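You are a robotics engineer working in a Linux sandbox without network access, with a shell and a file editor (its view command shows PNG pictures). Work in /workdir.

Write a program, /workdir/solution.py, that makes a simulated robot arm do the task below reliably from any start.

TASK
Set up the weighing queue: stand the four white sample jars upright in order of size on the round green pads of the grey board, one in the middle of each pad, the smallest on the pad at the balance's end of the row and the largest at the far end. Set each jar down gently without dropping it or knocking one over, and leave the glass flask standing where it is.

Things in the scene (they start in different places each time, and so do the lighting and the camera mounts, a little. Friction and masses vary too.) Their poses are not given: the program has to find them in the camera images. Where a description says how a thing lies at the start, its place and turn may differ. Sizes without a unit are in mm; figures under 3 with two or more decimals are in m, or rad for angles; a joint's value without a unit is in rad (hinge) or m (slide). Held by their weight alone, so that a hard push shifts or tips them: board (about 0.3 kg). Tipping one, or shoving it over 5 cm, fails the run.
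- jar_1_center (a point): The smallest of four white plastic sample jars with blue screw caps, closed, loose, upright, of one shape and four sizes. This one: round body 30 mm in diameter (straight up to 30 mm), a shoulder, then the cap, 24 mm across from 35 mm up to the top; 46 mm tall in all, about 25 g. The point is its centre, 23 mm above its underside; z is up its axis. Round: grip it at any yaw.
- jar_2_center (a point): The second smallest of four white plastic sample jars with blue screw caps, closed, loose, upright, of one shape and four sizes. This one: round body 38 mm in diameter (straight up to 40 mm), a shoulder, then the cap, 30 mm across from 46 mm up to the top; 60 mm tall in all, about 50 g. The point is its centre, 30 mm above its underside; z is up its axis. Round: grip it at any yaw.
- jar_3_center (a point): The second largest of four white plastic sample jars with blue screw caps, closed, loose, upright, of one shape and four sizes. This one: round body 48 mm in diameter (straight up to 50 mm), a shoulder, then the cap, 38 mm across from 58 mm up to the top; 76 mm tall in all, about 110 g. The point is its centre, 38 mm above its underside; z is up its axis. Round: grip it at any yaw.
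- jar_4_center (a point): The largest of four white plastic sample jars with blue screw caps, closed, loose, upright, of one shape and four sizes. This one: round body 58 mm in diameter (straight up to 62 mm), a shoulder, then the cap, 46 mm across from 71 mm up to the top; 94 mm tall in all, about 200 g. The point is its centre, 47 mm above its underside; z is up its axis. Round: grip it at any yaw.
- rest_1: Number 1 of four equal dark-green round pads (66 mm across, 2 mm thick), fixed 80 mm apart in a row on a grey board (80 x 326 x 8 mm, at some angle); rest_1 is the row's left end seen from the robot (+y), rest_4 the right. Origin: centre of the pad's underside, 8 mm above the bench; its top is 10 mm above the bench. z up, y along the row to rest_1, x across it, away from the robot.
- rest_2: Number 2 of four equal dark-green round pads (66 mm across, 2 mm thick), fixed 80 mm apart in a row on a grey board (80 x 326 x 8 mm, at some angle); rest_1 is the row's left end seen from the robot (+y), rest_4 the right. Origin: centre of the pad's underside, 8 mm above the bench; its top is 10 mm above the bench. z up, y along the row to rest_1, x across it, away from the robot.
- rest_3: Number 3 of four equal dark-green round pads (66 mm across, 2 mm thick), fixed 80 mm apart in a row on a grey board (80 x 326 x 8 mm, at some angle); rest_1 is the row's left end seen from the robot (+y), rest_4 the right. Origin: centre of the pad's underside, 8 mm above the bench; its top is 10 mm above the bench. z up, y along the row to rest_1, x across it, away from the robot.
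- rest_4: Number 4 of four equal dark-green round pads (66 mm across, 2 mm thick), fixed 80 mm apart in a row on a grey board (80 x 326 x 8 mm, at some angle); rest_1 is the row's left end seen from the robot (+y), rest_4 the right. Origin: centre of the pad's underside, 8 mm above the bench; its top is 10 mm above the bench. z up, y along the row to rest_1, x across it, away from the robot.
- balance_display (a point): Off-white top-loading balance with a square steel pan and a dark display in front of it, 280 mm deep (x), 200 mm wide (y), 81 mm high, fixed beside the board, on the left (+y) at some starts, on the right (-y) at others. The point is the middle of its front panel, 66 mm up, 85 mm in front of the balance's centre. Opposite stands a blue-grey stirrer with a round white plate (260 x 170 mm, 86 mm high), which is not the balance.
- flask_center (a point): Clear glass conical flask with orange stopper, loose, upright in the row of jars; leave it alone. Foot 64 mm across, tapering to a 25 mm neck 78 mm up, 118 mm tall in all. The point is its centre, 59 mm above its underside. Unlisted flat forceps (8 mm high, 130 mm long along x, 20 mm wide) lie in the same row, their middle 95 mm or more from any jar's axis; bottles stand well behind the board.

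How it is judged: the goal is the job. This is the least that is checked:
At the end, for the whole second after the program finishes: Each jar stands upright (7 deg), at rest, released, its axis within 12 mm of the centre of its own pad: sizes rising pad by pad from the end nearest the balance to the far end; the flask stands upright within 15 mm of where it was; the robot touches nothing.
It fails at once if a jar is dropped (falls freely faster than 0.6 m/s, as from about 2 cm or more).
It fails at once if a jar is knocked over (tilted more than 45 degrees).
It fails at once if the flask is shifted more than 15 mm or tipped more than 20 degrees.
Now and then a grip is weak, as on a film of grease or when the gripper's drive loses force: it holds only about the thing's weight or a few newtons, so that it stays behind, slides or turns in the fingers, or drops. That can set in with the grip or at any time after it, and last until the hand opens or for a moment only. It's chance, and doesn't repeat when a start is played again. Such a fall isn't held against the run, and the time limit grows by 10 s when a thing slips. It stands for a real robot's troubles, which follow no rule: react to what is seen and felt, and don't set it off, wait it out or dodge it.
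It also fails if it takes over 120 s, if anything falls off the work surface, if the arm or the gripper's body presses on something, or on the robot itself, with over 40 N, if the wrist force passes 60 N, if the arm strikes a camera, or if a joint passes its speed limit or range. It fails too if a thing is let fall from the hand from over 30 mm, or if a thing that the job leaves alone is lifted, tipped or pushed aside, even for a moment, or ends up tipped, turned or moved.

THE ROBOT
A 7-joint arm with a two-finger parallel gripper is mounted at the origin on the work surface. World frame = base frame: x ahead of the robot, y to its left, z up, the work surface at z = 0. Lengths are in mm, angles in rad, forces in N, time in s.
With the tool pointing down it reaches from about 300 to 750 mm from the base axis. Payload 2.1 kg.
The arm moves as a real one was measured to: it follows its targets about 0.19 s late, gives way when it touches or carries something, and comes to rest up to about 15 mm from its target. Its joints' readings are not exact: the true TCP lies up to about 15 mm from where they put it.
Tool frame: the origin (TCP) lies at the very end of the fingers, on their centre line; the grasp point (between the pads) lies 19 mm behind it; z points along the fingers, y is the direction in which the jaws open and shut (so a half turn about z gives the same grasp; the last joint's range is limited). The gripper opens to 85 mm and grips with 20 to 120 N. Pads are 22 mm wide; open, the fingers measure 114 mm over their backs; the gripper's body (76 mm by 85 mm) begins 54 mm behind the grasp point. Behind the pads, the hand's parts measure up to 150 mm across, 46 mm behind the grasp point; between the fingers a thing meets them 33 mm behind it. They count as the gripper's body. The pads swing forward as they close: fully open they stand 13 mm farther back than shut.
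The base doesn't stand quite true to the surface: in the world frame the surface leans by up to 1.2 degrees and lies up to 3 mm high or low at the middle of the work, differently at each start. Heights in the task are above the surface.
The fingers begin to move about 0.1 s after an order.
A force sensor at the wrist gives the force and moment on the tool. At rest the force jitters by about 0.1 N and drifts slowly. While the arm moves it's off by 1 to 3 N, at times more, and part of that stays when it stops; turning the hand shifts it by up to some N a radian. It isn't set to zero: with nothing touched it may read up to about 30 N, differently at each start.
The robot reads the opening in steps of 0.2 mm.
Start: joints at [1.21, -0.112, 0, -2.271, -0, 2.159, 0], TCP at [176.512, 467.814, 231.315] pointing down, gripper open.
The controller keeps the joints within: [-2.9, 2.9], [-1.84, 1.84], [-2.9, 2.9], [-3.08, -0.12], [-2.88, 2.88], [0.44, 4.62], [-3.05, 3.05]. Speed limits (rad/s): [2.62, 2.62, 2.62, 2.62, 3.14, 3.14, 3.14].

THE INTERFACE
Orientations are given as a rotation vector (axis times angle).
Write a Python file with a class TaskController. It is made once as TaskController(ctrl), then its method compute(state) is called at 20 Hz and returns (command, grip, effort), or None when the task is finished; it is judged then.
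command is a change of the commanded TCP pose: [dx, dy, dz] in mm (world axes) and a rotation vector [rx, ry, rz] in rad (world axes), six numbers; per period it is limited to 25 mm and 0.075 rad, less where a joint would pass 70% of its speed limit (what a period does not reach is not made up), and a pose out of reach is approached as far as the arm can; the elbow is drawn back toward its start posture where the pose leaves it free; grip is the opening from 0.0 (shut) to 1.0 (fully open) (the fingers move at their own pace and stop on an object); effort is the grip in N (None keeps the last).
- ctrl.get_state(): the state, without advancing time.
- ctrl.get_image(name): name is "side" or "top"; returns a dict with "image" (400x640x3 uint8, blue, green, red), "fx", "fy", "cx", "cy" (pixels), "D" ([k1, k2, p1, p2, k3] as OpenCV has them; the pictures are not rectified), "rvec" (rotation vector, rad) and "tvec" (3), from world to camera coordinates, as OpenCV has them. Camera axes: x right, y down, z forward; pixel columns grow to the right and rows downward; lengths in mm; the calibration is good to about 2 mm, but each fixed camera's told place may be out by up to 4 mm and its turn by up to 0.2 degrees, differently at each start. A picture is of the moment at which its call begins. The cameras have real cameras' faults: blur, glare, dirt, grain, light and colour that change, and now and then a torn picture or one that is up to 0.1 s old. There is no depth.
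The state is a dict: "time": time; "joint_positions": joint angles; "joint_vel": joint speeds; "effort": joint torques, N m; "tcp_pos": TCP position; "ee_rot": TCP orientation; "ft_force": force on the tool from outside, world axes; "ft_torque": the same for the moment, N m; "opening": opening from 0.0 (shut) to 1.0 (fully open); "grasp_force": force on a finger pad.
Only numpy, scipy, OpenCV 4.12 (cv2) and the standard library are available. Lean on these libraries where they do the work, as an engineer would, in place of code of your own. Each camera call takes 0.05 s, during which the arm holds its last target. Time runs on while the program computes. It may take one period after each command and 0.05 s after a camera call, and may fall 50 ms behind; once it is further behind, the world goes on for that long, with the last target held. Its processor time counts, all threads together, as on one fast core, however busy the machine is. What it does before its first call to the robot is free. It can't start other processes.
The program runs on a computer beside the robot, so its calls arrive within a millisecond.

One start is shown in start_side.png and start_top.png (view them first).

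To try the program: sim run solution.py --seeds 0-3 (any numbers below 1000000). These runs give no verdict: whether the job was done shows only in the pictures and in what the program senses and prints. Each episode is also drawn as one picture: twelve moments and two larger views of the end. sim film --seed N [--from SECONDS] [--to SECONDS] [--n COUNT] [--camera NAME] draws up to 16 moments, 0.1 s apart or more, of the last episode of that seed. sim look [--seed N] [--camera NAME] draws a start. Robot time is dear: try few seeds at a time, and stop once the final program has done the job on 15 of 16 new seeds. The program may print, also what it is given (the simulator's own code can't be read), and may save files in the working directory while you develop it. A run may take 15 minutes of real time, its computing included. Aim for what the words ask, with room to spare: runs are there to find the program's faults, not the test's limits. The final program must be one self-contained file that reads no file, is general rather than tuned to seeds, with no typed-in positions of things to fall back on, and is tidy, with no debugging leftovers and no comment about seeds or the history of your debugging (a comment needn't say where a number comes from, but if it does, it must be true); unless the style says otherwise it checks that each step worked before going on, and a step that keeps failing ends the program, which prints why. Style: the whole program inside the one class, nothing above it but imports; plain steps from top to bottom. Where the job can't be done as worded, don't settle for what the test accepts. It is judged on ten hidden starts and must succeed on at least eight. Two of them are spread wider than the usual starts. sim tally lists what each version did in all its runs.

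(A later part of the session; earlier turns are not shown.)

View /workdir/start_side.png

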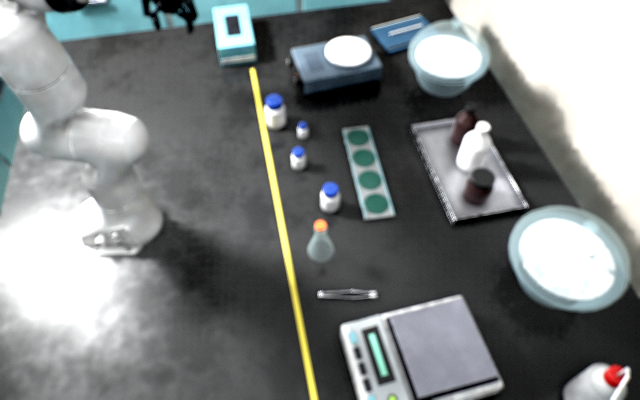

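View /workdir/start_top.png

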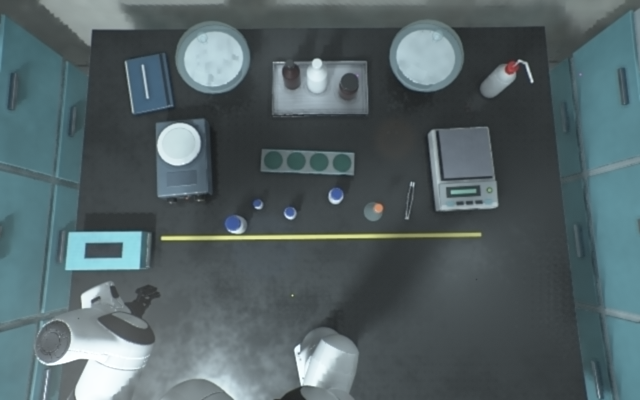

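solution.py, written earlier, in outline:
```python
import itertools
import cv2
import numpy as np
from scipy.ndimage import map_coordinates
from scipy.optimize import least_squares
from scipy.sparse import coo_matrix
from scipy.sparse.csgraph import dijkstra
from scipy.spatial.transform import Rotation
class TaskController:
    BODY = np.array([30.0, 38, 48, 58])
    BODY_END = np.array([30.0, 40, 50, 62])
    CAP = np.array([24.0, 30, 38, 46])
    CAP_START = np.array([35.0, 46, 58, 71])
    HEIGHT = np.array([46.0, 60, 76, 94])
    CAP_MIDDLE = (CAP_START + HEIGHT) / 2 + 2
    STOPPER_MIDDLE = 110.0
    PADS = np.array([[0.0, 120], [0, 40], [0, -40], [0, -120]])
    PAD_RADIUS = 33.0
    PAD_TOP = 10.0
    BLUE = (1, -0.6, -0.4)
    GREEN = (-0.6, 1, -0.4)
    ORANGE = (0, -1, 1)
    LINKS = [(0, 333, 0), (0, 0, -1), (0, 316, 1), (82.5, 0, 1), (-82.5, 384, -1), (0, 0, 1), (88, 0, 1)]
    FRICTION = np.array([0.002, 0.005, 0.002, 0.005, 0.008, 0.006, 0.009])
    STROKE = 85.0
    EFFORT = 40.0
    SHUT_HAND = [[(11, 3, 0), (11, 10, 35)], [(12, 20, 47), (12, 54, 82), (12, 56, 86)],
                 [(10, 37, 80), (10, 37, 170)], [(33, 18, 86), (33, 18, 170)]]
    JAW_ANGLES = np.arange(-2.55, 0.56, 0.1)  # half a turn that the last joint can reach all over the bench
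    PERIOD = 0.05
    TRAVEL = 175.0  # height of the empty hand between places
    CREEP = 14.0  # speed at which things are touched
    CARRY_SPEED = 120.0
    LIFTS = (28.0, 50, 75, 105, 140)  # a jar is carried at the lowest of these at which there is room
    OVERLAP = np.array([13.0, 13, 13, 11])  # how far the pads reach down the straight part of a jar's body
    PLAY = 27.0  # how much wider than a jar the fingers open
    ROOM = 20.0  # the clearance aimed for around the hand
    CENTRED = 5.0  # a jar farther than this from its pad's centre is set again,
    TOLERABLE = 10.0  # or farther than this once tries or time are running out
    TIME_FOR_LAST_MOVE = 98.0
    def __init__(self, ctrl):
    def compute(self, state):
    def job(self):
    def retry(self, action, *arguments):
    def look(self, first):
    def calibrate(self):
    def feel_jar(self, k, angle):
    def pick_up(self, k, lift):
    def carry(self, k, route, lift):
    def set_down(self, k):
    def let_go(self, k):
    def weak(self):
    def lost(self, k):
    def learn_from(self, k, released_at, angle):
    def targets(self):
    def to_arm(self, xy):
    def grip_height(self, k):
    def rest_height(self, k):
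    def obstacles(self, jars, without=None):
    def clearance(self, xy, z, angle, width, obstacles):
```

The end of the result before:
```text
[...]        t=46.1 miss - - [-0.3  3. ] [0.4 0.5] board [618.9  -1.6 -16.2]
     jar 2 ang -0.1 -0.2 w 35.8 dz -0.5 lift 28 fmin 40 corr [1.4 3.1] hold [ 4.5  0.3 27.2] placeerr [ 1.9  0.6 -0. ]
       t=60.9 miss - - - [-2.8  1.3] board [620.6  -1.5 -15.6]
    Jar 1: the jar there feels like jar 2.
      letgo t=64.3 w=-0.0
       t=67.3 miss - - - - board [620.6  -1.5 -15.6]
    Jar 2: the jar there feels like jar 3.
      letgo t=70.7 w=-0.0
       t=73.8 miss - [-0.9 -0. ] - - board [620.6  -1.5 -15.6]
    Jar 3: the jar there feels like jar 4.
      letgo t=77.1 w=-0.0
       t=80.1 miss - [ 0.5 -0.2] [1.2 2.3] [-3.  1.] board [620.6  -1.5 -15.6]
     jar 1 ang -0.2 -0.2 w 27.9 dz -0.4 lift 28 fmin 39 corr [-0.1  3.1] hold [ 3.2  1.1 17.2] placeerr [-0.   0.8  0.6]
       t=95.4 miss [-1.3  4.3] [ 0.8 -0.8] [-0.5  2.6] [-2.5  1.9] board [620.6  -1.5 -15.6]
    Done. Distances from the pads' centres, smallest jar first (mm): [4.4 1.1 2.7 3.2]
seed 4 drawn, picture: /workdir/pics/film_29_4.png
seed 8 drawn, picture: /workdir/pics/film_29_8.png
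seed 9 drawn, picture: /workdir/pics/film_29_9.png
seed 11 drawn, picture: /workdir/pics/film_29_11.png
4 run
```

```bash
cd /workdir; cat > an2.py <<'E'
import pickle,sys,glob,numpy as np,cv2
import solution
from scipy.spatial.transform import Rotation
np.set_printoptions(precision=1,suppress=True,linewidth=200)
F=lambda p:dict(p[2],image=p[2]['image'].astype('f4'))
T=[]
for f in sorted(glob.glob('data/run_*')):
    log,q=pickle.load(open(f,'rb'));print(f)
    t=solution.TaskController(None)
    looks=[(q[i],q[i+1]) for i in range(len(q)-1) if q[i][0]=='top']
    for n,(a,b) in enumerate(looks):
        cams={'top':F(a),'side':F(b)};t.photo=lambda n:cams[n];t.survey(n==0)
        if n==0:
            c=F(q[2]);st=q[2][1];u=t.project(c,st['tcp_pos']);t.state=st;t.photo=lambda n:c;h=t.find_hand(t.ground(t.board));v=t.project(c,h)
            r=c['image'].mean(2)/(t.side['image'].mean(2)+1);row=[]
            for I in (c['image'],np.dstack([r]*3)*200):
                I=cv2.resize(cv2.getRectSubPix(np.clip(I,0,255).astype('u1'),(70,56),(u[0],u[1]-10)),None,fx=4,fy=4,interpolation=cv2.INTER_CUBIC)
                for part in t.SHUT_HAND:
                    px=t.project(c,Rotation.from_rotvec(st['ee_rot']).apply([(i*x,j*y,-b_) for x,y,b_ in part for i in(1,-1) for j in(1,-1)])+st['tcp_pos'])+v-u
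                    cv2.polylines(I,[cv2.convexHull(((px-u+[35,38])*4).astype('i4'))],True,(0,0,255))
                row.append(I)
            T.append(np.hstack(row))
        if n in (0,len(looks)-1):
            caps=t.match_caps((cams['top'],cams['side']));o=[]
            for k in range(4):
                z=t.ground(t.jars[k])+t.CAP_MIDDLE[k]
                o.append('%s%s'%tuple('--' if caps[k][c] is None else t.back_project(cams[nm],caps[k][c]-(t.top_shift if c==0 else 0),z)[:2]-t.jars[k] for c,nm in enumerate(('top','side'))))
            print('   ',n,' | '.join(o))
T+=[T[0]*0]*(-len(T)%3)
cv2.imwrite('m.png',np.vstack([np.hstack(T[i:i+3]) for i in range(0,len(T),3)]))
log,q=pickle.load(open('data/run_219289694.pkl','rb'));looks=[(q[i],q[i+1]) for i in range(len(q)-1) if q[i][0]=='top']
cv2.imwrite('m2.png',np.hstack([cv2.resize(x,None,fx=3,fy=3) for i in (4,) for x in (looks[i][0][2]['image'][100:320,160:440],looks[i][1][2]['image'][60:280,220:420])]))
for c in looks[4]: print([(s[0],round(s[1]),round(s[2])) for s in t.spots(F(c),t.BLUE,60,7)])
E
python3 an2.py
```

View /workdir/m.png

View /workdir/m2.png

```text
data/run_218494177.pkl
Traceback (most recent call last):
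  File "/workdir/an2.py", line 14, in <module>
    c=F(q[2]);st=q[2][1];u=t.project(c,st['tcp_pos']);t.state=st;t.photo=lambda n:c;h=t.find_hand(t.ground(t.board));v=t.project(c,h)
                                                                                                  ~~~~~~~~^^^^^^^^^
  File "/workdir/solution.py", line 772, in ground
    return self.bench(xy) + self.PAD_TOP * self.over_board(xy)
                                           ~~~~~~~~~~~~~~~^^^^
  File "/workdir/solution.py", line 764, in over_board
    return self.gap_to_box(self.board, 80, 326, xy) < 0
           ~~~~~~~~~~~~~~~^^^^^^^^^^^^^^^^^^^^^^^^^
  File "/workdir/solution.py", line 760, in gap_to_box
    local = self.to_world(np.array([0, 0, -pose[2]]), xy - pose[:2])
                                                      ~~~^~~~~~~~~~
ValueError: operands could not be broadcast together with shapes (3,) (2,)
```

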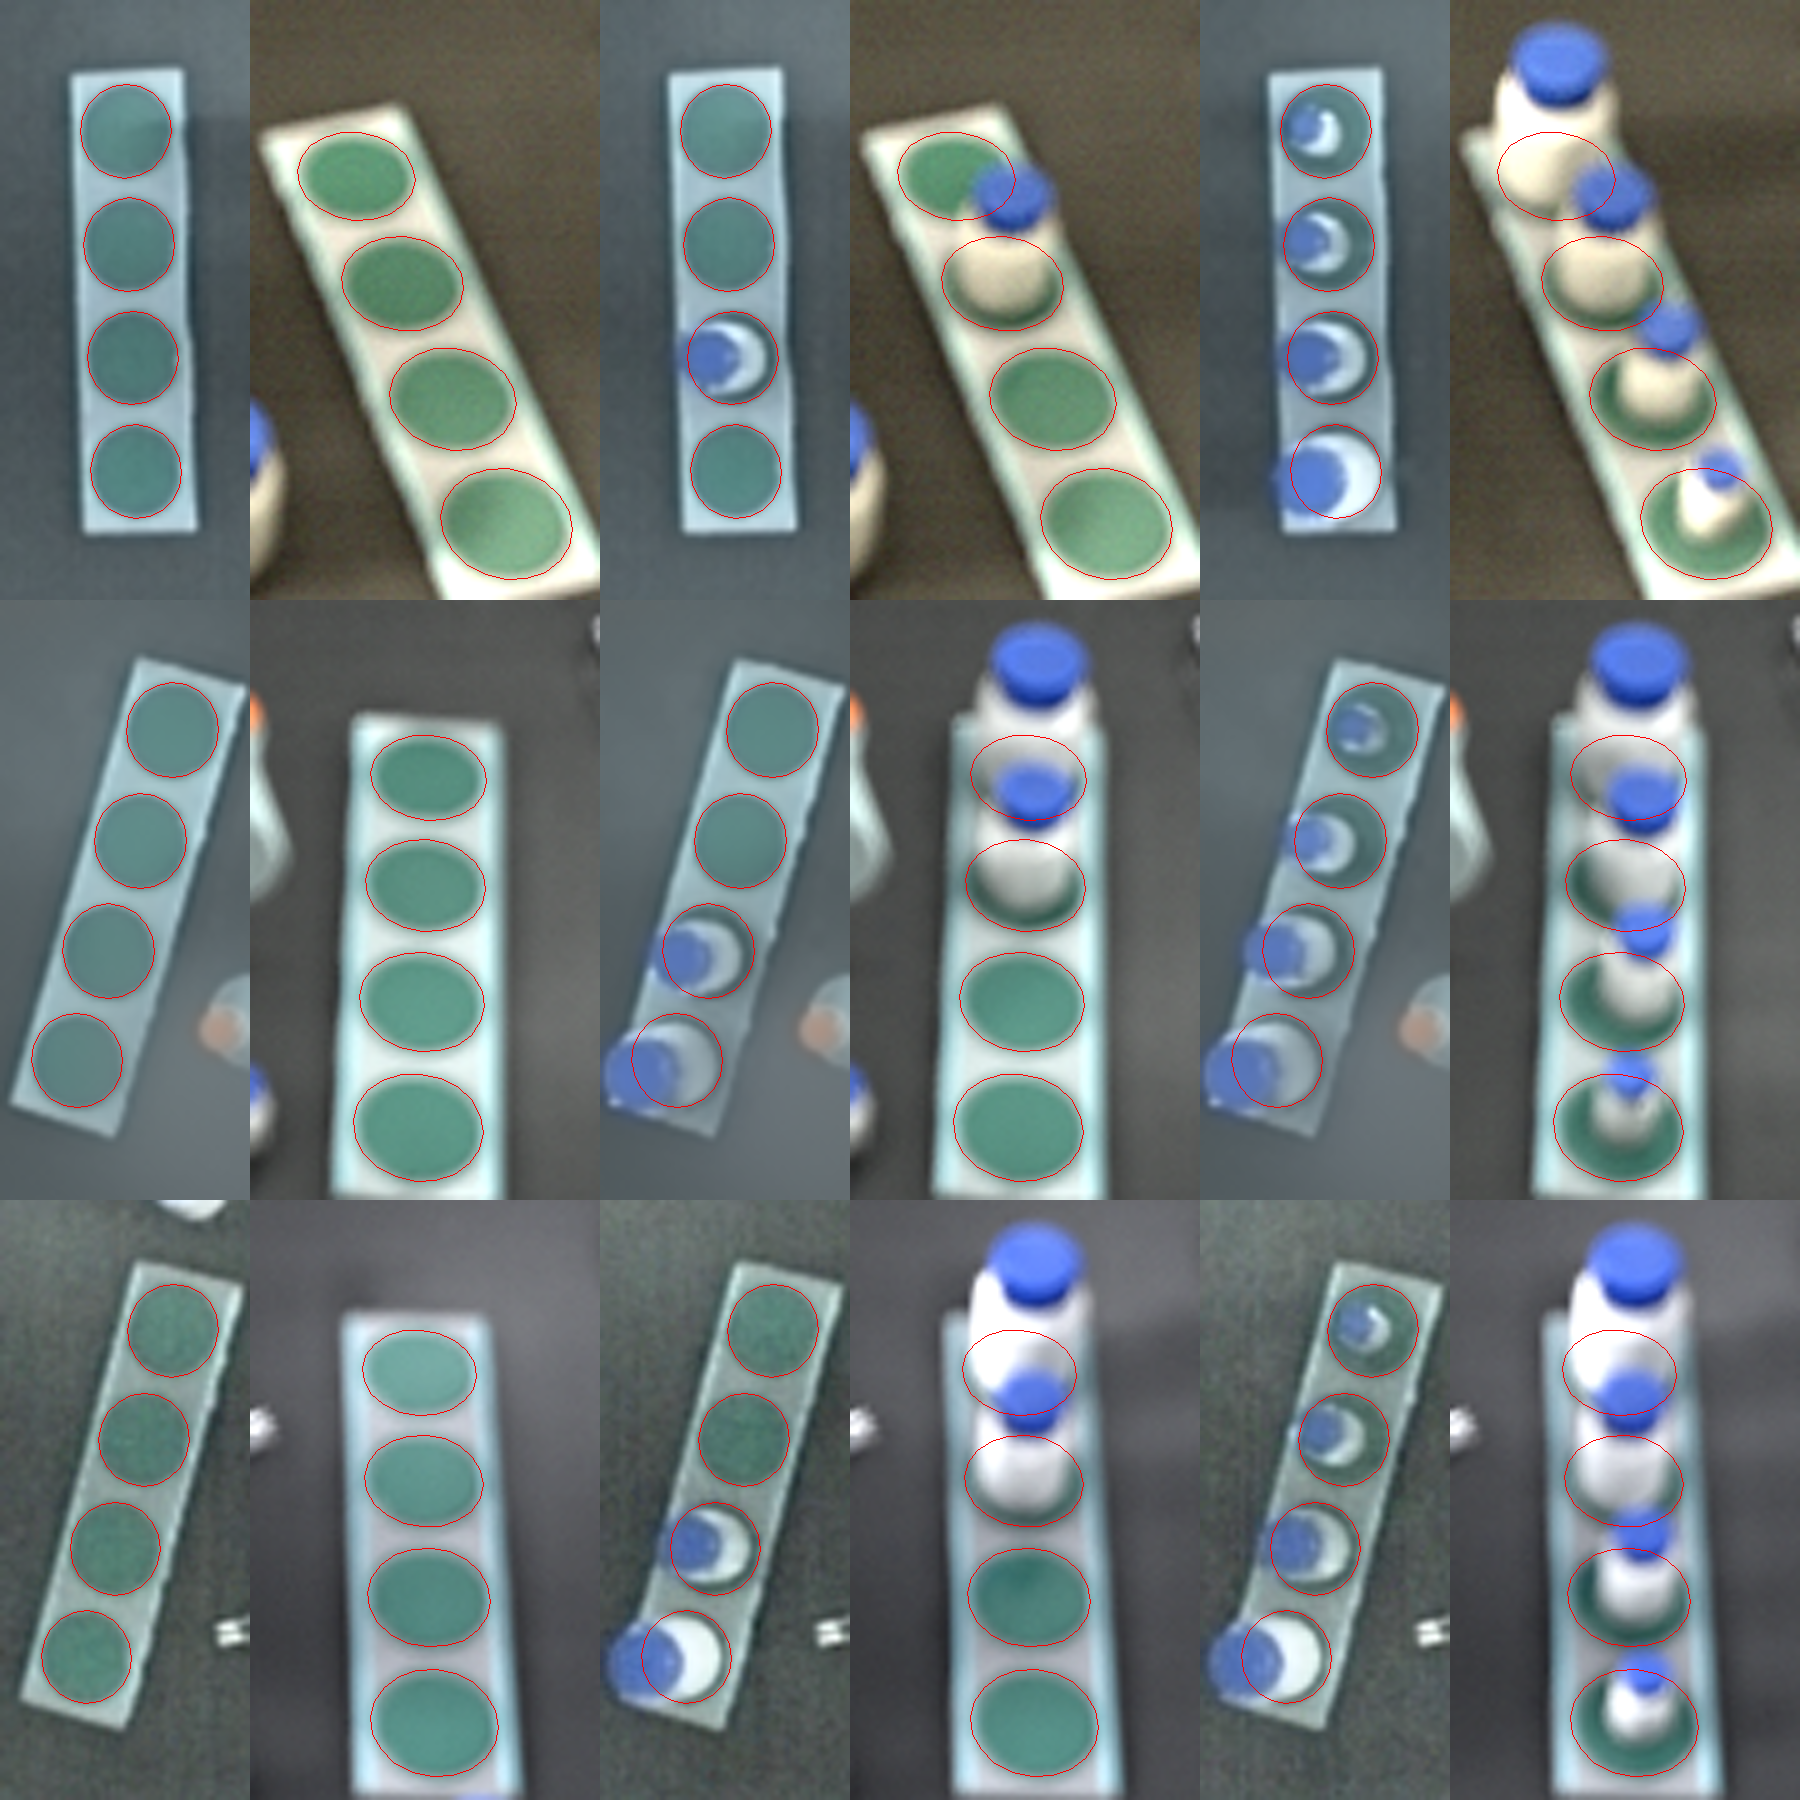

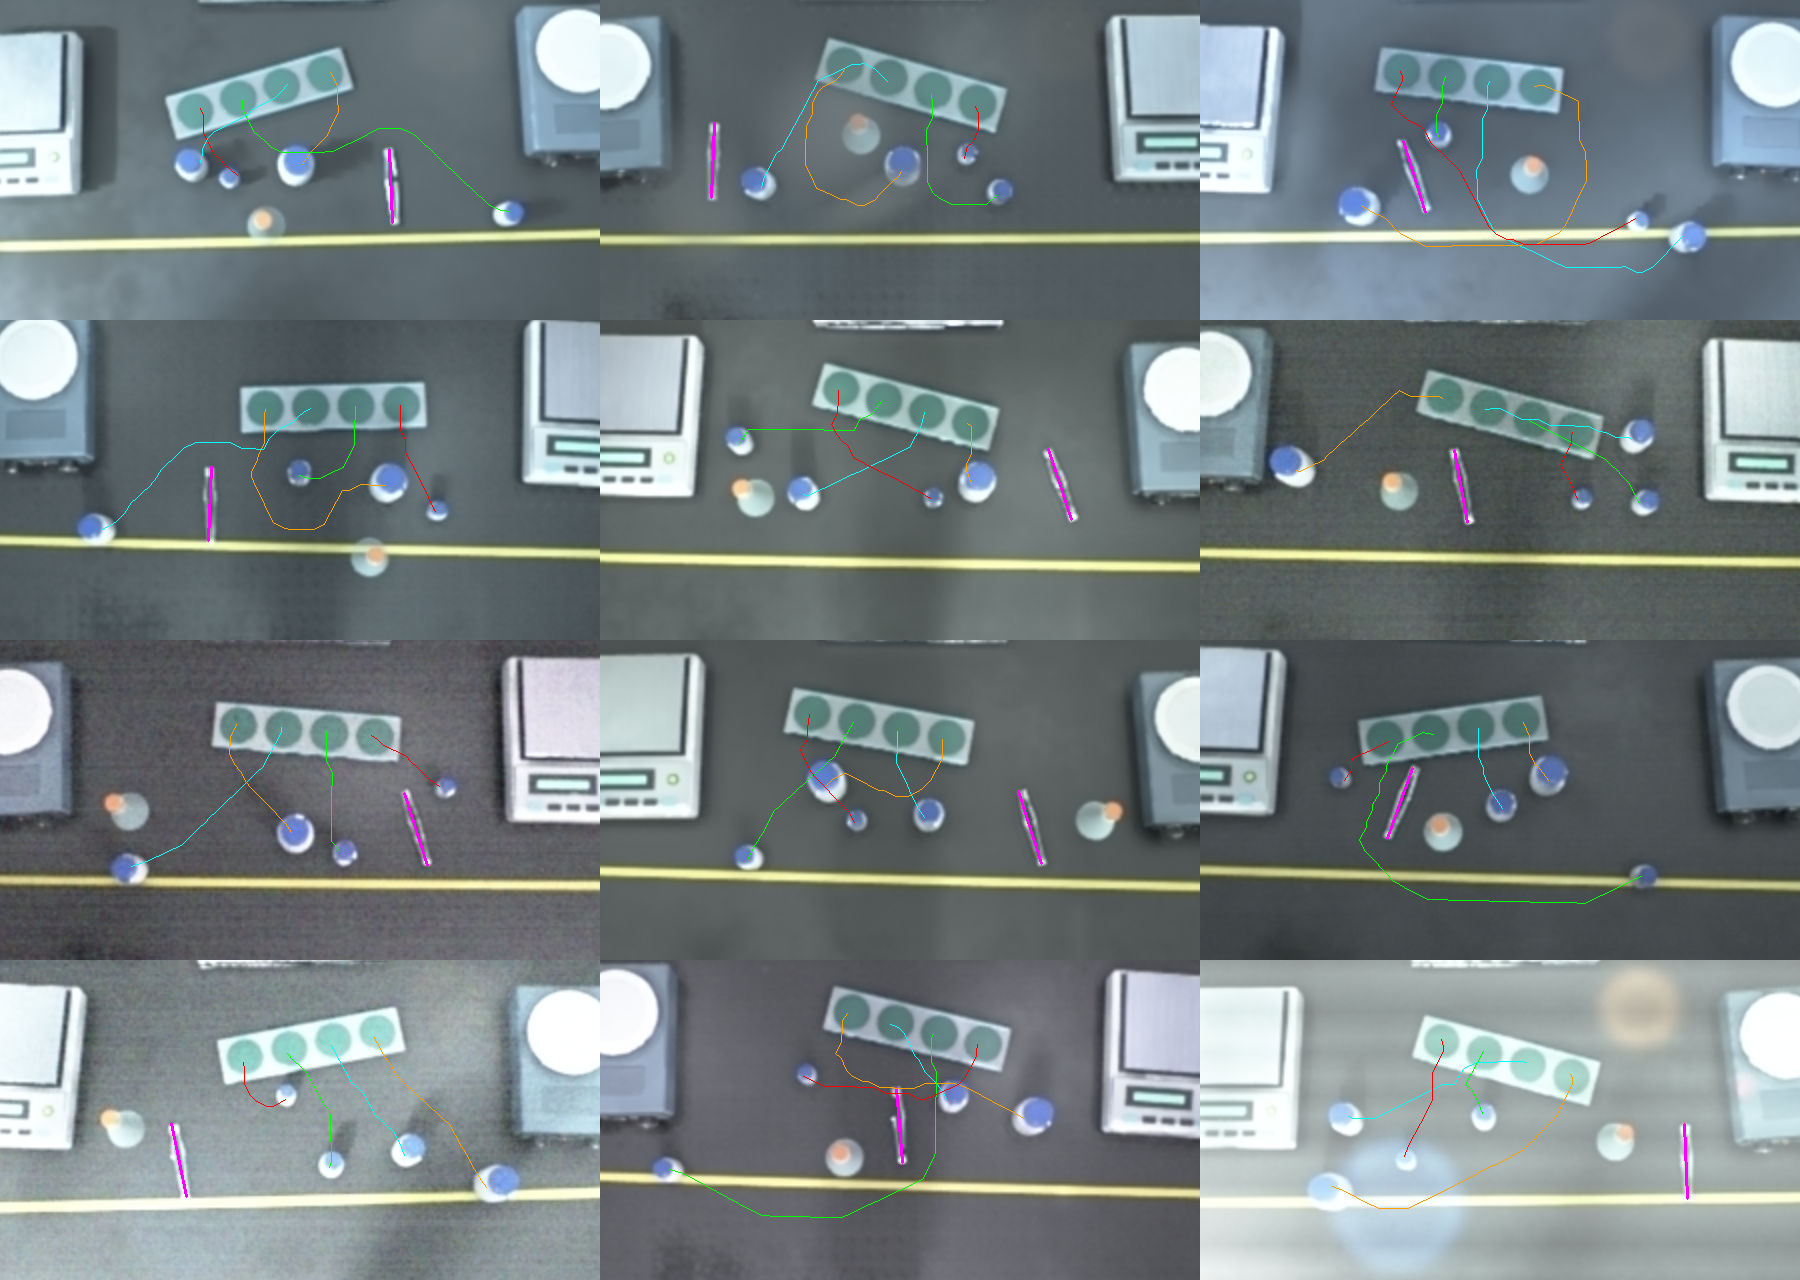

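```bash
cd /workdir; sed -i 's/t.ground(t.board))/t.ground(t.board[:2]))/' an2.py; python3 an2.py && python3 -c "
import cv2,numpy as np
a,b=cv2.imread('m.png'),cv2.imread('m2.png');b=cv2.copyMakeBorder(b,0,0,0,a.shape[1]-b.shape[1],0);cv2.imwrite('m3.png',np.vstack([a,b]))"
```

View /workdir/m3.png

```text
data/run_218494177.pkl
    0 [0.1 0.2][-0.1 -0.2] | [-0.3 -0.1][0.5 0.3] | [-0.4  0.2][ 0.8 -1. ] | [ 0.3 -0.6][-0.3  1.1]
    7 [ 0.8 -0.9][-1.   1.2] | [ 0.1 -0.7][0.1 1.4] | [-0.1 -0.4][0.4 1.3] | [ 0.5 -0.6][-0.6  1.7]
data/run_218494318.pkl
    0 [-0.6  0.2][ 0.8 -0.4] | [-0.2 -0.1][0.3 0.1] | [-0.2 -0.3][0.4 1.2] | [ 0.8 -0.6][-1.7  1.4]
    6 [ 0.5 -0.4][-0.5  0.5] | [-0.2 -0. ][0.3 0.1] | [-0.1 -0.2][0.2 0.4] | [ 0.6 -0.7][-0.9  2.2]
data/run_218494332.pkl
    0 [0.1 0.1][-0.2 -0.2] | [-0.2 -0.1][0.3 0.1] | [-0.2 -0.4][0.4 0.6] | [ 0.6 -0.5][-1.6  3. ]
    4 [ 0.  -0.6][0.1 1. ] | [ 0.4 -0.5][-0.5  1. ] | [ 0.1 -0.5][0.1 1.3] | [ 0.6 -0.9][-0.5  3.4]
data/run_219289684.pkl
    0 [-0.3 -0.3][0.4 0.8] | [ 0.4 -0.5][-0.7  2.2] | [0.8 0.1][-1.5 -0.3] | [-0.2 -0.7][0.5 2. ]
    7 [ 0.9 -0.3][-1.7  0.6] | [0.6 0. ][-0.9 -0.2] | [ 0.3 -0.3][-0.3  0.6] | [ 0.5 -0.6][-0.5  1. ]
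data/run_219289694.pkl
    0 --[0. 0.] | [ 0.3 -0.9][0.4 6.1] | [-0.9  0.2][ 4.1 -1.3] | [-0.7  0.7][ 1.6 -4.7]
    8 [ 0.7 -1.1][-0.2  7.1] | [0.9 0.2][-1.4 -0.8] | [ 0.6 -1.7][ 1.3 10.4] | [-0. -0.]--
data/run_219289725.pkl
    0 [0.1 0.1][-0.1 -0.3] | [0.2 0.2][-0.2 -0.3] | [-0.3 -0.5][0.6 1.5] | [-0.  -0.8][0.6 2.9]
    6 [0.4 0.1][-0.7 -0.5] | [ 0.4 -0.1][-0.6  0.2] | [ 0.  -0.5][0.2 1.4] | [ 0.1 -0.7][0.2 1.9]
data/run_219289809.pkl
    0 [ 1.  -0.6][-2.2  1.5] | [ 1.1 -0.5][-2.4  1.1] | [ 0.4 -1.2][-0.2  2.3] | [-0.5  0.4][ 0.5 -0.4]
    6 [ 1.2 -0.6][-3.7  1.7] | [ 1.  -0.8][-1.9  1.8] | [ 0.9 -1. ][-1.3  1.9] | [ 0.7 -1.4][-0.4  2.3]
[(array([357.2, 171.8]), 143, 48), (array([311.2, 161.4]), 60, 46), (array([333.3, 166.1]), 83, 44), (array([274.5, 213.7]), 196, 18), (array([293.2, 252.4]), 211, 14), (array([441.1, 203. ]), 151, 13), (array([436.2, 159.1]), 313, 13)]
[(array([370. , 205.5]), 191, 131), (array([371.3, 186.7]), 38, 107), (array([295.6, 141.5]), 65, 93), (array([371.7, 166.6]), 17, 67), (array([397.3, 317.5]), 255, 27), (array([368.2, 320.2]), 141, 19), (array([377.7, 344.7]), 127, 16)]
```

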